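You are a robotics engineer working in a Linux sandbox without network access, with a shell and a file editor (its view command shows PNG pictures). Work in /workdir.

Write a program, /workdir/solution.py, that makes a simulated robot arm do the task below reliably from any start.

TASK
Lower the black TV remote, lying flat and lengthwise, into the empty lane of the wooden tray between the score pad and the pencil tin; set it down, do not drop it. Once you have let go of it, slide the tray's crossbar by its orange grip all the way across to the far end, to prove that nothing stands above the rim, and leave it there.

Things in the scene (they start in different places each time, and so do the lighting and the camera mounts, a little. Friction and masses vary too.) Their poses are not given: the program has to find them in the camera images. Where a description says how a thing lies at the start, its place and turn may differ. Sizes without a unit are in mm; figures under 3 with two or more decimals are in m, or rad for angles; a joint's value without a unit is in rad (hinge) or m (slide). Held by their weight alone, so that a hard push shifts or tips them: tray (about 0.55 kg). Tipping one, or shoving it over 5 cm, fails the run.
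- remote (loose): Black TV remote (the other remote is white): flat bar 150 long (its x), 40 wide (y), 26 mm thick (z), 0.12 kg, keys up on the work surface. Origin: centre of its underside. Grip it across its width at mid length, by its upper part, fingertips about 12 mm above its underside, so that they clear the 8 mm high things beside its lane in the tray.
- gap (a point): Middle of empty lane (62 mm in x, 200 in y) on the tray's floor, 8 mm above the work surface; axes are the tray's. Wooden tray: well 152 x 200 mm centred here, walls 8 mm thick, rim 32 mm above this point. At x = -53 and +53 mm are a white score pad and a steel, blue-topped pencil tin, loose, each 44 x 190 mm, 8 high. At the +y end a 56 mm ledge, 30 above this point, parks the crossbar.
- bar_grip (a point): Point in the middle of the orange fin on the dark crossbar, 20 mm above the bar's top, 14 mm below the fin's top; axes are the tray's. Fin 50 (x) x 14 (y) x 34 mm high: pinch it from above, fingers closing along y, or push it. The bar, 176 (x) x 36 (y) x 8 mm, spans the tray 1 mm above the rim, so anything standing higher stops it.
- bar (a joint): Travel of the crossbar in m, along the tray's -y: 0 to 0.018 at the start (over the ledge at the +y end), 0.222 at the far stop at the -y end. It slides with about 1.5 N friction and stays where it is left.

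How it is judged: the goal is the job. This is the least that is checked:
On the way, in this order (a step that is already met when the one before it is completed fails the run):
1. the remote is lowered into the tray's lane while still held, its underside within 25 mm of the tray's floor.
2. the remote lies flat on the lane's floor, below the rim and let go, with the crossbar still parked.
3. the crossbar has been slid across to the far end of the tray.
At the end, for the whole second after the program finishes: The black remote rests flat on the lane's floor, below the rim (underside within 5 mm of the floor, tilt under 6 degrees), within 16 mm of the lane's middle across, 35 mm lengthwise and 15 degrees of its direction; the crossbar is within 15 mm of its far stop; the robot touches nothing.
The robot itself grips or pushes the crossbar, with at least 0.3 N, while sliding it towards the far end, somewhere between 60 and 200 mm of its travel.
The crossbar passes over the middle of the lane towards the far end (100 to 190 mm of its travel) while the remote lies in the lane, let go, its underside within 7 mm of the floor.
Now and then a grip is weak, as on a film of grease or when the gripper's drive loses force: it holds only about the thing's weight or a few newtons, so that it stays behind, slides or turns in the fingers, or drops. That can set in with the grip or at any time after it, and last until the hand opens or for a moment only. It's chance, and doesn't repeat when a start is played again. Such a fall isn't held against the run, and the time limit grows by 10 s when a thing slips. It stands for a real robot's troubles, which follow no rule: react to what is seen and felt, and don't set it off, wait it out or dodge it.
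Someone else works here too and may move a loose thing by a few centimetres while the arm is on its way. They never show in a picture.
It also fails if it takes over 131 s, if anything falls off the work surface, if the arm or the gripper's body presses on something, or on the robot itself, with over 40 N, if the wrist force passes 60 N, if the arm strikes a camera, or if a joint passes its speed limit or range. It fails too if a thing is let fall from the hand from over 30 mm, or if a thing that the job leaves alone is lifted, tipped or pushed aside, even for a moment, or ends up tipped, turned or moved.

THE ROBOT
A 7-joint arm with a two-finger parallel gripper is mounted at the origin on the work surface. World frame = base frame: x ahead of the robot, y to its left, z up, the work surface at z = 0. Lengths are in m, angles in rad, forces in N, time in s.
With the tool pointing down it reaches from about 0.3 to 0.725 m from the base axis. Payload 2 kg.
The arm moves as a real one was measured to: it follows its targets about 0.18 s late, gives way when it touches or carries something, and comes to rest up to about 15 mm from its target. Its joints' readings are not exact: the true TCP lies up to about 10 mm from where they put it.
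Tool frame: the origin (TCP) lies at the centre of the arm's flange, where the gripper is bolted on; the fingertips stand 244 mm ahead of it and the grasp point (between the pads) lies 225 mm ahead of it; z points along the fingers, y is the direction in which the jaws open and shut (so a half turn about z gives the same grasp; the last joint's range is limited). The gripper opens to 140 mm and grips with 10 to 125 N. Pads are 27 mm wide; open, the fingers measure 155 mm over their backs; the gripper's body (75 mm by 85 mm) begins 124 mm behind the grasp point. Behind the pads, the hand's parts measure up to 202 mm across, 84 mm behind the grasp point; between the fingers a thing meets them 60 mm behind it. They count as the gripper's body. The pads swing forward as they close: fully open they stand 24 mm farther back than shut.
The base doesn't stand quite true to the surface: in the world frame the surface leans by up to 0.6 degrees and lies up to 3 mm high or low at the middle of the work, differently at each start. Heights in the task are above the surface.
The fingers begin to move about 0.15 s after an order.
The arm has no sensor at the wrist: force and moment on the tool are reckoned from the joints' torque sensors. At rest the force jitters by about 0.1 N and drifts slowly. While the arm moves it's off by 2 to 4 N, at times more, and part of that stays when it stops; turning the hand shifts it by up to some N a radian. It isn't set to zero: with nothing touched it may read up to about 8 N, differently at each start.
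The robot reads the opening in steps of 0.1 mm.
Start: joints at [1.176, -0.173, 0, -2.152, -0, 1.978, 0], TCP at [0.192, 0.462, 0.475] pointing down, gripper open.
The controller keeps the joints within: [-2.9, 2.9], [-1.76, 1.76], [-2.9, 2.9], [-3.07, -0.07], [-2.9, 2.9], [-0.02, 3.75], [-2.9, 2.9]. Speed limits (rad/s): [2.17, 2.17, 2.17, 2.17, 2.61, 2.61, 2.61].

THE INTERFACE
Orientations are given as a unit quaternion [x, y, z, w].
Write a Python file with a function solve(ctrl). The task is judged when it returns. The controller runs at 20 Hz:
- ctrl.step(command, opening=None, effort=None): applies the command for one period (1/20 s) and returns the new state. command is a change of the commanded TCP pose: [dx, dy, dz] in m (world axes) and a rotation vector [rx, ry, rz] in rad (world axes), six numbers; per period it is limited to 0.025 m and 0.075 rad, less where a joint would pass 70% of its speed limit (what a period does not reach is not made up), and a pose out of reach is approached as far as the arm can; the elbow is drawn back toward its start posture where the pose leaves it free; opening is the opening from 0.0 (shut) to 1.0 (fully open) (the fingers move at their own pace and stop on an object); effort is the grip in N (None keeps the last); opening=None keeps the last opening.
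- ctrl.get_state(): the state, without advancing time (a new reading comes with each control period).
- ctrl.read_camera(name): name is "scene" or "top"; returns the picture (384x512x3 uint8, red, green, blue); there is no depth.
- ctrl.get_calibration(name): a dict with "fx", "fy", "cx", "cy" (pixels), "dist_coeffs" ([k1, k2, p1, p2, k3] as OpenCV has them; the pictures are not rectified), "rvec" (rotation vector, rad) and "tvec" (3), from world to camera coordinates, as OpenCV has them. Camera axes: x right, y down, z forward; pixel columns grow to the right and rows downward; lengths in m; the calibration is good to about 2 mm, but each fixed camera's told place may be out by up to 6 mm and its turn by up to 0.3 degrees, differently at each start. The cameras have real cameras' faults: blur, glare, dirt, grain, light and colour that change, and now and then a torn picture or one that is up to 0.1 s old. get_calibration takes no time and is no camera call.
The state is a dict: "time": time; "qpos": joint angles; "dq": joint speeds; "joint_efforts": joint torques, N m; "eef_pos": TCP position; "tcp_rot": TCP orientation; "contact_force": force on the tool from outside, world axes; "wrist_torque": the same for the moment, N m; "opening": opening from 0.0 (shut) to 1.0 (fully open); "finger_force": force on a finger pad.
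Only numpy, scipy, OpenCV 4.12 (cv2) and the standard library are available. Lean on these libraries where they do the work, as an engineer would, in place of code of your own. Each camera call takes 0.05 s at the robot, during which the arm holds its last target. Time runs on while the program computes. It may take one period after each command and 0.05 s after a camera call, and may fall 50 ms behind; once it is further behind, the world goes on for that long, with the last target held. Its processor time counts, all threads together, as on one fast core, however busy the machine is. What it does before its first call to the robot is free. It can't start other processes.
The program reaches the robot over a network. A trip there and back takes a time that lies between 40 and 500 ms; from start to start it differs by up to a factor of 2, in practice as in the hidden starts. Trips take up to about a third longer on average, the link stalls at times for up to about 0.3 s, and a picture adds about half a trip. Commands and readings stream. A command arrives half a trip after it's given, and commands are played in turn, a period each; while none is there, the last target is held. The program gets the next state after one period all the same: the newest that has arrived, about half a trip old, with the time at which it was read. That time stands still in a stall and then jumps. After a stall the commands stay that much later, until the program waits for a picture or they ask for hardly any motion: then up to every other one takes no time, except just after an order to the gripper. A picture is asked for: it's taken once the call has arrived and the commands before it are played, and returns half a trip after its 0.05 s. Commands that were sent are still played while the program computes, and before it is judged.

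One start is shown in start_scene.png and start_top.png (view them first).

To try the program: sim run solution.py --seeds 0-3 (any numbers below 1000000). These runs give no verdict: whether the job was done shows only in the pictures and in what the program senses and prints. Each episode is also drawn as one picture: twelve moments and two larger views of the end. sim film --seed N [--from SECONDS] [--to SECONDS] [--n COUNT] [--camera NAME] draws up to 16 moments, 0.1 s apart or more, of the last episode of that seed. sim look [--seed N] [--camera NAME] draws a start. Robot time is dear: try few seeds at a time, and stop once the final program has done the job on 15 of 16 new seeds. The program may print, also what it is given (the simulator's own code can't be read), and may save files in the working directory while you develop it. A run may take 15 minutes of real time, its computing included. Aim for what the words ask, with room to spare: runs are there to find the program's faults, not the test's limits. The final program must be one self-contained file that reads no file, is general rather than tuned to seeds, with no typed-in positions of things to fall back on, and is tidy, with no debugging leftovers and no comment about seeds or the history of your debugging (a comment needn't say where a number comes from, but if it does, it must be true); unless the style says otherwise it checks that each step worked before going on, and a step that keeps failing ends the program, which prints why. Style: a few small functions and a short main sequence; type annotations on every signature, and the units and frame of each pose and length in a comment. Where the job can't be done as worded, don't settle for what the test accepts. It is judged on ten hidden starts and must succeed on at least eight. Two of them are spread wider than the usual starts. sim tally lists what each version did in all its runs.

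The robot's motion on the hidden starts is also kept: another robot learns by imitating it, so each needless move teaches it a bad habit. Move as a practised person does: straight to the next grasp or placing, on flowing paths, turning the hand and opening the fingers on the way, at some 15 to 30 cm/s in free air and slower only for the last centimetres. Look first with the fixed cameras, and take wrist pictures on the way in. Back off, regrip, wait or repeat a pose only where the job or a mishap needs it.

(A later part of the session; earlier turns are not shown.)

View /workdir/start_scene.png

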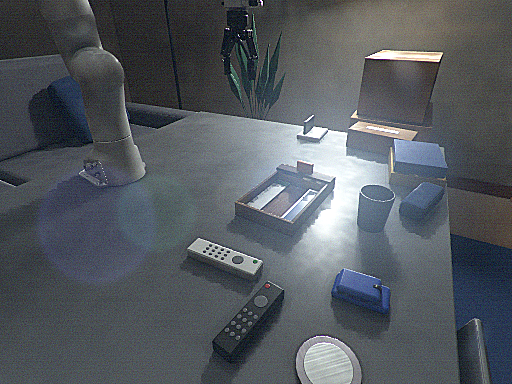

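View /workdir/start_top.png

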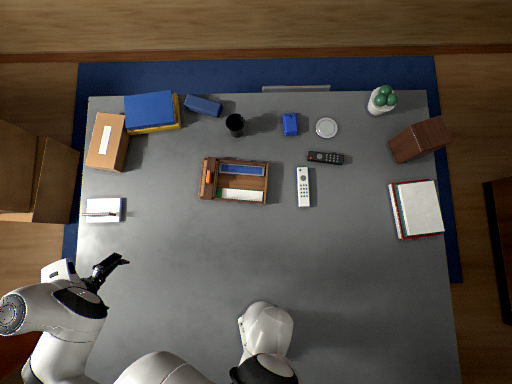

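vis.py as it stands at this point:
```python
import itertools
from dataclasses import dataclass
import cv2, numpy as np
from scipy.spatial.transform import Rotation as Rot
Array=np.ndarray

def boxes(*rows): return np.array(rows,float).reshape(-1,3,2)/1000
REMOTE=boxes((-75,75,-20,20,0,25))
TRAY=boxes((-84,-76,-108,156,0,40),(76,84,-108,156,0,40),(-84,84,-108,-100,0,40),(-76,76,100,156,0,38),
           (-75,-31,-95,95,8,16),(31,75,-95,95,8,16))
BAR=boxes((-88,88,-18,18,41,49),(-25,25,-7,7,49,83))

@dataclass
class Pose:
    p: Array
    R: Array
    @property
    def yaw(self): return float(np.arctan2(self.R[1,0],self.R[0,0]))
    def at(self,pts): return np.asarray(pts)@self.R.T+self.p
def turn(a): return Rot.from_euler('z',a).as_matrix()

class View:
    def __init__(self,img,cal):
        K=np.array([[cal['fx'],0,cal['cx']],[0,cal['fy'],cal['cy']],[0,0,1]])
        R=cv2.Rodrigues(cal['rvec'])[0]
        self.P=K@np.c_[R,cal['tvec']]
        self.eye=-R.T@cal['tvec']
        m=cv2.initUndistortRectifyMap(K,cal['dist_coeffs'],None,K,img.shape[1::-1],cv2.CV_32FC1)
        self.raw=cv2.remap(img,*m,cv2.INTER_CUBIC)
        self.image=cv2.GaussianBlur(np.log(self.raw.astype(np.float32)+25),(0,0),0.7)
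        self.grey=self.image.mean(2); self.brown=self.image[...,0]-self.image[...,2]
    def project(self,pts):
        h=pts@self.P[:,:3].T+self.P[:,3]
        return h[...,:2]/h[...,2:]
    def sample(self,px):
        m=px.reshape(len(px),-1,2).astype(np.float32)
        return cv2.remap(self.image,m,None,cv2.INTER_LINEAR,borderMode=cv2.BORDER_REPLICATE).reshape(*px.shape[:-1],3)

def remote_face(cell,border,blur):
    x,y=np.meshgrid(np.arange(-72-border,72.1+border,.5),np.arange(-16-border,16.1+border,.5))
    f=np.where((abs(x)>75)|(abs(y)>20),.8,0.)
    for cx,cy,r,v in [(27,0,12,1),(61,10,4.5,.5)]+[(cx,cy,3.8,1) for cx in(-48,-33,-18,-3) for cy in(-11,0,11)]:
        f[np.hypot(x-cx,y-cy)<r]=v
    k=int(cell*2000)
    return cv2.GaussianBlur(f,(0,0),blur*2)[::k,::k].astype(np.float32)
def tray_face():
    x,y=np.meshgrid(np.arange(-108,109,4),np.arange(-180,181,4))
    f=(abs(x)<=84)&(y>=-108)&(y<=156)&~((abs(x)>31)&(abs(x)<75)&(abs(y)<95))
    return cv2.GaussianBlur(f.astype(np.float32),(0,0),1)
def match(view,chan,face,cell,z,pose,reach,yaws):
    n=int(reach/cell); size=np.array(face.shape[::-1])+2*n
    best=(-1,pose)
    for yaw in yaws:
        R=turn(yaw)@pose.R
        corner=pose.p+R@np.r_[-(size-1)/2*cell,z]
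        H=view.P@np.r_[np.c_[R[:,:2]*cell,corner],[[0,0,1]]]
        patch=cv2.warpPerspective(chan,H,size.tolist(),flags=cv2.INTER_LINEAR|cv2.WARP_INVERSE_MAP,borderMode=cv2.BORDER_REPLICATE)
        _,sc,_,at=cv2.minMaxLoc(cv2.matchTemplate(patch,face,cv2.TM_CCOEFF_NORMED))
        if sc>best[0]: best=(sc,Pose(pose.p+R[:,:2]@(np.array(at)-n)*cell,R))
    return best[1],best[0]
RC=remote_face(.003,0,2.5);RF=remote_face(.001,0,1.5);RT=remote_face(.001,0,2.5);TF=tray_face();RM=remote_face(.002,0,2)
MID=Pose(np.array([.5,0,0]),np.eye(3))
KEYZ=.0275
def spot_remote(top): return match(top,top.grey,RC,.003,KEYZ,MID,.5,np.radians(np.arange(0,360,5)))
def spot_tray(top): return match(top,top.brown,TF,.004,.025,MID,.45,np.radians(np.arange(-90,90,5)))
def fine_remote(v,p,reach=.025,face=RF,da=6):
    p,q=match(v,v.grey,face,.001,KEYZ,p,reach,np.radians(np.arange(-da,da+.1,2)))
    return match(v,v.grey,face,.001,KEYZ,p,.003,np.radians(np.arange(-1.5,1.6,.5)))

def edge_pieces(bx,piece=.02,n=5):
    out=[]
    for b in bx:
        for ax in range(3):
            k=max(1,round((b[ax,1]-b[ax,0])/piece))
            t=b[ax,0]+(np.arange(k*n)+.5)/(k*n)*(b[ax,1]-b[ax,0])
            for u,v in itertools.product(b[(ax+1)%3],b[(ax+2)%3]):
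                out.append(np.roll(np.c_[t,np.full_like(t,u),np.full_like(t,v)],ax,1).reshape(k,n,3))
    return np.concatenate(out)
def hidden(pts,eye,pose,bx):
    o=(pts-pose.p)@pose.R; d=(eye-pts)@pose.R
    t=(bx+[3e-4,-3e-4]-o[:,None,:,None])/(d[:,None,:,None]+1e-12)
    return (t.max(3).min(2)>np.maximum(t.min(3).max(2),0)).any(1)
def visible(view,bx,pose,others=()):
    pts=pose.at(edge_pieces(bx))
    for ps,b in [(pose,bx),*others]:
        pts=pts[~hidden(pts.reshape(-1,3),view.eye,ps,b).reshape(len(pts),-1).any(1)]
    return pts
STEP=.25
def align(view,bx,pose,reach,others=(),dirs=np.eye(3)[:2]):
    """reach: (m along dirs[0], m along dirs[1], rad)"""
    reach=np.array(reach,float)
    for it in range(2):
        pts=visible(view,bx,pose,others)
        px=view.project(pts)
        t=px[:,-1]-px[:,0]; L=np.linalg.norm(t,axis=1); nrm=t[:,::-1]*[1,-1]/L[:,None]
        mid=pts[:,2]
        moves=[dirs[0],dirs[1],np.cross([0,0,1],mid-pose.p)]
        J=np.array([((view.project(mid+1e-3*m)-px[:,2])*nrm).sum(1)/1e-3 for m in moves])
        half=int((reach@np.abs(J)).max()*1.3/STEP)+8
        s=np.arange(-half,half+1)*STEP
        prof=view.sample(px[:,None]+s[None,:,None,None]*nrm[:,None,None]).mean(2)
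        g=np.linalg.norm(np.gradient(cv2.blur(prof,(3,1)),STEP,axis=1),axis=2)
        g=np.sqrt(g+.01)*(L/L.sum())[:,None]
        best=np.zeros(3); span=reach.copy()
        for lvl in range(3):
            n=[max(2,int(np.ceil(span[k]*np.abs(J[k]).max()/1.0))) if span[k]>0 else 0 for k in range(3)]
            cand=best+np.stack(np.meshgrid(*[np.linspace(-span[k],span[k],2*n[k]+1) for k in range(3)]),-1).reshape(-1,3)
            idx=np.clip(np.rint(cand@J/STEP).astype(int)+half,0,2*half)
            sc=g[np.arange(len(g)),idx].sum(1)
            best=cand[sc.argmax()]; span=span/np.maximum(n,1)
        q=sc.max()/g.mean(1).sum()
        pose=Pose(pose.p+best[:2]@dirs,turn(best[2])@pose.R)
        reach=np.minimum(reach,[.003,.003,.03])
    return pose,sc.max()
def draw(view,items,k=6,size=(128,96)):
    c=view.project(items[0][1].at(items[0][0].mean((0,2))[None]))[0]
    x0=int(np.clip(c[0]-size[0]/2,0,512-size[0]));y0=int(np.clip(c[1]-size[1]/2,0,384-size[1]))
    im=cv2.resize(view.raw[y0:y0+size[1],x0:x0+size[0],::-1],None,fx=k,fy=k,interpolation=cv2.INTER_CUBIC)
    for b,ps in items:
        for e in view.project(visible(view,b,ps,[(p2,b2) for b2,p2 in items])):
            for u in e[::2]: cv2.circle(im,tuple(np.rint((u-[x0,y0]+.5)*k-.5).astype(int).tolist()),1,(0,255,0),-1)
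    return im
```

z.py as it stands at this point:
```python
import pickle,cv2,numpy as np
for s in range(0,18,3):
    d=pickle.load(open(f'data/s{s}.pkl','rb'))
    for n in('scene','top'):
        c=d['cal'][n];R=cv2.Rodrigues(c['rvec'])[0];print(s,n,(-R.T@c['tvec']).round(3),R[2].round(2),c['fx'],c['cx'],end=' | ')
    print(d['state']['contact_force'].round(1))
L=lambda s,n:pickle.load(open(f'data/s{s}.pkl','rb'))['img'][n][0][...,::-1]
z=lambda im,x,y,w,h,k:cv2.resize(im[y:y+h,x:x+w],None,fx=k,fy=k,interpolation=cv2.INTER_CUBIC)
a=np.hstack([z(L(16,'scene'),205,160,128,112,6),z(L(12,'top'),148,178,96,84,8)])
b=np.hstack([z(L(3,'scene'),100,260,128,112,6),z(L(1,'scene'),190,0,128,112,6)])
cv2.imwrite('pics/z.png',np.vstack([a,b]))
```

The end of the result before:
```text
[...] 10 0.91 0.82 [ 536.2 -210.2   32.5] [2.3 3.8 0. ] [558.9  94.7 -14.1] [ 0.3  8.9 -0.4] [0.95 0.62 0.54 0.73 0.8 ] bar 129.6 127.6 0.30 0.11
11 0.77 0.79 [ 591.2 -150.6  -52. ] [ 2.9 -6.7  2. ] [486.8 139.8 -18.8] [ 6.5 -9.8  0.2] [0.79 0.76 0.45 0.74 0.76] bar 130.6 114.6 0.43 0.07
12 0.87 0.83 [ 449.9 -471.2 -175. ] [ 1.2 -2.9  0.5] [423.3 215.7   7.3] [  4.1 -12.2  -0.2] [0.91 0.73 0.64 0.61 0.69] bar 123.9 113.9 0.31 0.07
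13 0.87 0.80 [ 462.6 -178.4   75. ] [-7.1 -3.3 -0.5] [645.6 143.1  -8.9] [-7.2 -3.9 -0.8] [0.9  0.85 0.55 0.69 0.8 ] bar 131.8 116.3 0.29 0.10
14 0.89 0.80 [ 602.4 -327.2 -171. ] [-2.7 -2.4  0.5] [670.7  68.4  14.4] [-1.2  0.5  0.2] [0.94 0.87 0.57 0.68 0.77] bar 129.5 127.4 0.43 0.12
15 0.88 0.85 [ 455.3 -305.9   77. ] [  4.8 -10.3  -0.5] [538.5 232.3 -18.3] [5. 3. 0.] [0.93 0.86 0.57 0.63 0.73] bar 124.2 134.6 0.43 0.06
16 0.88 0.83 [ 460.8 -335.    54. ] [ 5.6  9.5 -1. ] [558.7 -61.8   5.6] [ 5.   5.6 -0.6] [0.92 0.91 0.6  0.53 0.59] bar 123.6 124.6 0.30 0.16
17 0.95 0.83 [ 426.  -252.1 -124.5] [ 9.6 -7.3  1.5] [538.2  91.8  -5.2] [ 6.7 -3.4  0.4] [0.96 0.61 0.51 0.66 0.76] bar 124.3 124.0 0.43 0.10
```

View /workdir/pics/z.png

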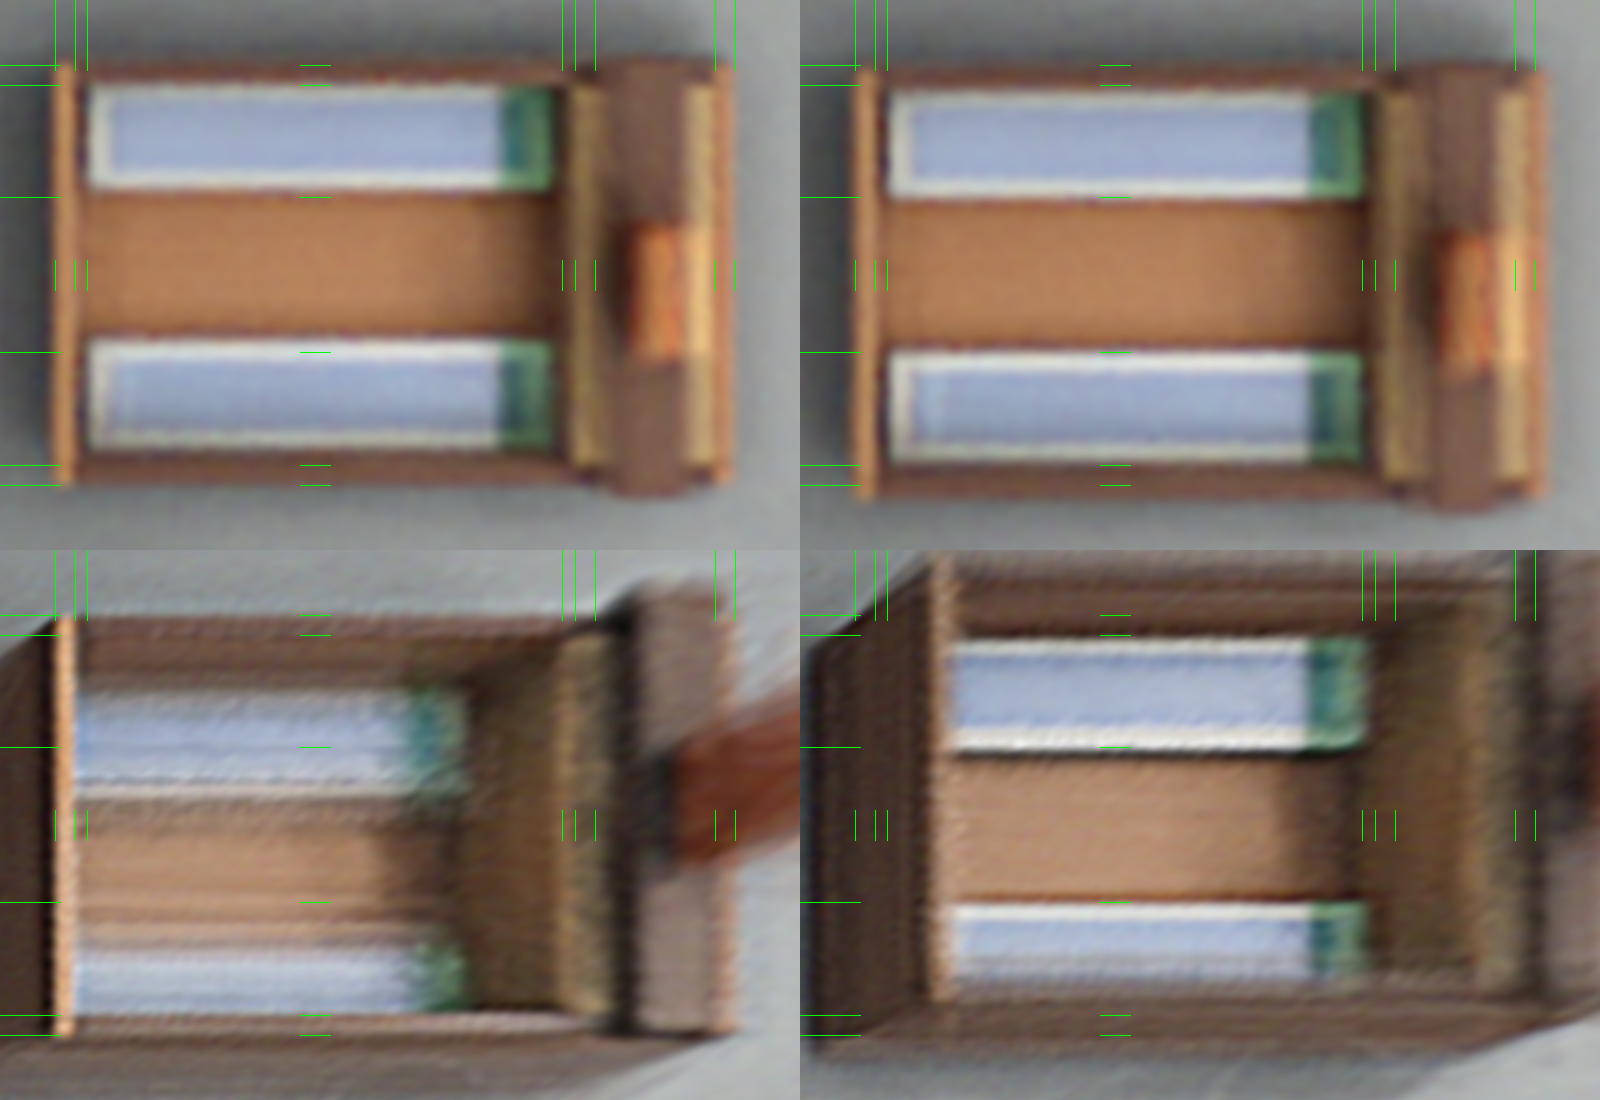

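```bash
cd /workdir; mkdir -p log; sed -i 's/TRAY=boxes((-84,-76,-108,156,0,40),(76,84,-108,156,0,40),(-84,84,-108,-100,0,40),/TRAY=boxes((-84,-76,-100,156,0,40),(76,84,-100,156,0,40),(-84,84,-108,-100,0,40),(-84,84,156,164,0,40),/' vis.py
cat > dev_tail.py <<'E'

import pickle
class Arm:
    def __init__(s,ctrl):
        s.c=ctrl; s.st=ctrl.get_state(); s.log=[]; s.pics=[]
        s.p=s.st['eef_pos'].copy(); s.R=Rot.from_quat(s.st['tcp_rot']); s.yaw=Pose(s.p,s.R.as_matrix()).yaw; s.tag=''
    def step(s,p,yaw,opening=None,effort=None):
        R=Rot.from_euler('xz',[np.pi,yaw])
        s.st=s.c.step(np.r_[p-s.p,(R*s.R.inv()).as_rotvec()],opening,effort); s.p=np.array(p);s.R=R;s.yaw=yaw
        s.log.append((s.tag,s.p.copy(),yaw,s.st))
    def move(s,pts,yaw=None,v=.22,opening=None,T=None):
        from scipy.interpolate import BPoly
        yaw=s.yaw if yaw is None else yaw
        P=np.array([s.p,*pts]); b=BPoly(P[:,None,:],[0,1])
        u=np.linspace(0,1,200); L=np.r_[0,np.cumsum(np.linalg.norm(np.diff(b(u),axis=0),axis=1))]
        T=T or max(L[-1]/v+.3,abs(yaw-s.yaw)/.8); n=int(T*20)+1; y0=s.yaw
        for i in range(1,n+1):
            f=(1-np.cos(np.pi*i/n))/2
            s.step(b(np.interp(f*L[-1],L,u)),y0+(yaw-y0)*f,opening)
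    def hold(s,n,**k):
        for i in range(n): s.step(s.p,s.yaw,**k)
    def look(s,name):
        im=s.c.read_camera(name); s.hold(1); s.pics.append((s.tag,name,im,s.st)); return View(im,s.c.get_calibration(name))
    def fix(s,goal):
        s.hold(12); s.move([s.p+goal-s.st['eef_pos']],T=.3); s.hold(12)
def near(a,ref): return ref+(a-ref+np.pi/2)%np.pi-np.pi/2
def solve(ctrl):
    a=Arm(ctrl); a.tag='start'
    top=a.look('top'); sc=a.look('scene')
    r,_=spot_remote(top);t,_=spot_tray(top)
    rt,_=fine_remote(top,r,.008,RT);rs,_=fine_remote(sc,rt)
    tt,_=align(top,TRAY,t,(.012,.012,.1));ts,_=align(sc,TRAY,tt,(.02,.025,.04))
    bs,_=align(sc,BAR,Pose(ts.at([0,.129,0]),ts.R),(0,.012,0),dirs=ts.R.T[:2])
    R=(rt.p+rs.p)/2; T=(tt.p+ts.p)/2; Z=np.array([0,0,1.]); tip=.244
    yaw=near(rt.yaw,np.radians(20)); ty=near(tt.yaw+np.pi/2,yaw)
    a.tag='approach'; g=R+Z*(tip+.045); a.move([g+Z*.17,g],yaw,opening=.6); a.tag='hover'; a.hold(12); a.look('scene');a.look('top'); a.fix(g)
    a.tag='hover2';a.look('scene')
    a.tag='down'; a.move([a.p-Z*.025],v=.08); a.hold(12); f0=a.st['contact_force'][2]; a.tag='touch'
    for i in range(100):
        a.step(a.p-Z*.0006,a.yaw)
        if a.st['contact_force'][2]-f0>8: break
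    a.hold(10); a.tag='touched'; a.look('scene');a.look('top'); z0=a.st['eef_pos'][2]; print('touch z',z0,a.p[2],a.st['contact_force'],f0)
    a.tag='up'; g=np.r_[R[:2],z0+.018]; a.move([a.p+Z*.025],v=.08); a.fix(g)
    a.tag='close'; a.hold(25,opening=0,effort=40); a.look('scene'); zg=a.st['eef_pos'][2]; print('grip',a.st['opening'],a.st['finger_force'],zg-z0)
    a.tag='carry'; g=np.r_[T[:2],zg+.055]; a.move([a.p+Z*.16,g+Z*.1,g],ty); a.tag='over'; a.hold(12); a.look('scene'); a.look('top'); a.fix(g); a.tag='over2'; a.look('scene')
    a.tag='down2'; a.move([a.p-Z*.028],v=.08); a.hold(12); f0=a.st['contact_force'][2]; a.tag='touch2'
    for i in range(70):
        a.step(a.p-Z*.0006,a.yaw)
        if a.st['contact_force'][2]-f0>5: break
    a.hold(10); a.tag='placed'; a.look('scene'); z1=a.st['eef_pos'][2]; print('place z',z1-zg)
    a.tag='open'; a.hold(15,opening=.45)
    a.tag='tobar'; a.move([a.p+Z*.09]); ex,ey=tt.R.T[:2]; by=((bs.p-ts.p)@ts.R)[1]
    g=np.r_[T[:2],z1+.048]+ey*(by+.04); a.move([g+Z*.08,g+Z*.05,g],opening=0); a.fix(g); a.tag='behind'; a.look('scene'); a.look('top')
    a.tag='push'; a.move([a.p-ey*.15],v=.12); a.hold(10)
    a.tag='push2'
    d=by+.04-.15-(-.084+.0205)+.012
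    a.move([a.p-ey*d],v=.03); a.hold(12); a.tag='pushed'; a.look('scene')
    a.tag='away'; a.move([a.p+Z*.08+ey*.02]); a.hold(10); a.look('scene'); a.look('top')
    k='%d'%abs(ctrl.get_calibration('top')['tvec'][0]*1e9); print('saved',k)
    pickle.dump(dict(log=a.log,pics=a.pics,cal={n:ctrl.get_calibration(n) for n in('scene','top')}),open(f'/workdir/log/{k}.pkl','wb'))
E
cat vis.py dev_tail.py > dev.py
cat > run.sh <<'E'
#!/bin/bash
# run.sh program seeds prefix
sim run $1 --seeds $2 > run.log 2>&1; cat run.log
python3 - $3 <<'P'
import re,os,sys
t=open('run.log').read()
for blk in re.split(r'(?m)^(?=seed \d+:)',t):
    m=re.match(r'seed (\d+):.*?saved (\d+)',blk,re.S)
    if m: os.rename(f'log/{m[2]}.pkl',f'log/{sys.argv[1]}{m[1]}.pkl')
P
E
chmod +x run.sh; time ./run.sh dev.py 2-3 a
```

```text
seed 2: ran (50.43 s, 0.41 s of it while the program computed)
  peaks (forces smoothed over 0.04 s; joint_speed as a share of its limit): {'wrist_N': 14.26, 'joint_speed': 0.31}; upsets: ['remote was moved 19 mm at 5.2 s']
  printed:
    touch z 0.23997874169311703 0.2157074214845378 [-5.59114411  2.02112832 10.69770158] -3.122872389923422
    grip 0.2707142857142857 41.58432483673096 0.01676624890895942
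    place z 0.003140040016379464
    saved 29605910
seed 3: ran (49.63 s, 0.38 s of it while the program computed)
  peaks (forces smoothed over 0.04 s; joint_speed as a share of its limit): {'wrist_N': 13.87, 'joint_speed': 0.4}; upsets: ['remote was moved 25 mm at 4.9 s']
  printed:
    touch z 0.23904579381905186 0.2168011468776978 [-3.74606323  2.85941603 13.14073027] -1.5409137166375078
    grip 0.26999999999999996 41.60950005054474 0.01821256169537669
    place z 0.009044987542805805
    saved 7454416
seed 2 drawn, picture: /workdir/pics/film_20_2.png
seed 3 drawn, picture: /workdir/pics/film_20_3.png
2 run

real	0m45.841s
user	0m0.063s
sys	0m0.008s
```

View /workdir/pics/film_20_2.png

```bash
cd /workdir; cat > pl.py <<'E'
import pickle,sys,cv2,numpy as np
d=pickle.load(open(f'log/{sys.argv[1]}.pkl','rb'))
ims=[]
for tag,n,im,st in d['pics']:
    im=im[...,::-1].copy();cv2.putText(im,tag,(5,20),0,.7,(0,255,255),2);ims.append(im)
while len(ims)%4: ims.append(ims[0]*0)
cv2.imwrite('pics/z.png',np.vstack([np.hstack(ims[i:i+4]) for i in range(0,len(ims),4)]))
L=d['log'];t=np.array([l[3]['time'] for l in L]);W=1800
def panel(Y,lo,hi,name,h=260):
    im=np.full((h,W,3),255,np.uint8)
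    for v in np.linspace(lo,hi,9): y=int((hi-v)/(hi-lo)*(h-1));cv2.line(im,(0,y),(W,y),(225,225,225));cv2.putText(im,'%g'%v,(0,y+4),0,.4,(0,0,0))
    for i in range(1,len(L)):
        if L[i][0]!=L[i-1][0]: x=int(t[i]/t[-1]*W);cv2.line(im,(x,0),(x,h),(200,200,200));cv2.putText(im,L[i][0],(x,12+12*(i%3)),0,.4,(0,0,0))
    for y,c in zip(np.array(Y).T,[(0,0,255),(0,160,0),(255,0,0),(0,0,0)]):
        cv2.polylines(im,[np.c_[t/t[-1]*W,(hi-y)/(hi-lo)*(h-1)].astype(np.int32)],False,c)
    cv2.putText(im,name,(40,h-10),0,.6,(0,0,0));return im
P=np.array([l[3]['eef_pos'] for l in L]);C=np.array([l[1] for l in L])
from scipy.spatial.transform import Rotation as Rot
E=np.array([(Rot.from_quat(l[3]['tcp_rot'])*Rot.from_euler('xz',[np.pi,l[2]]).inv()).as_rotvec() for l in L])
cv2.imwrite('pics/p.png',np.vstack([panel(P,-.4,.8,'pos T=%.1f'%t[-1]),panel((P-C)*1e3,-24,24,'read-cmd mm'),panel(np.degrees(E),-4,4,'rot err deg'),panel([l[3]['contact_force'] for l in L],-12,12,'F'),panel([[l[3]['opening']*140,l[3]['finger_force']] for l in L],0,160,'open, ff')]))
E
python3 pl.py a2
```

View /workdir/pics/z.png

View /workdir/pics/p.png

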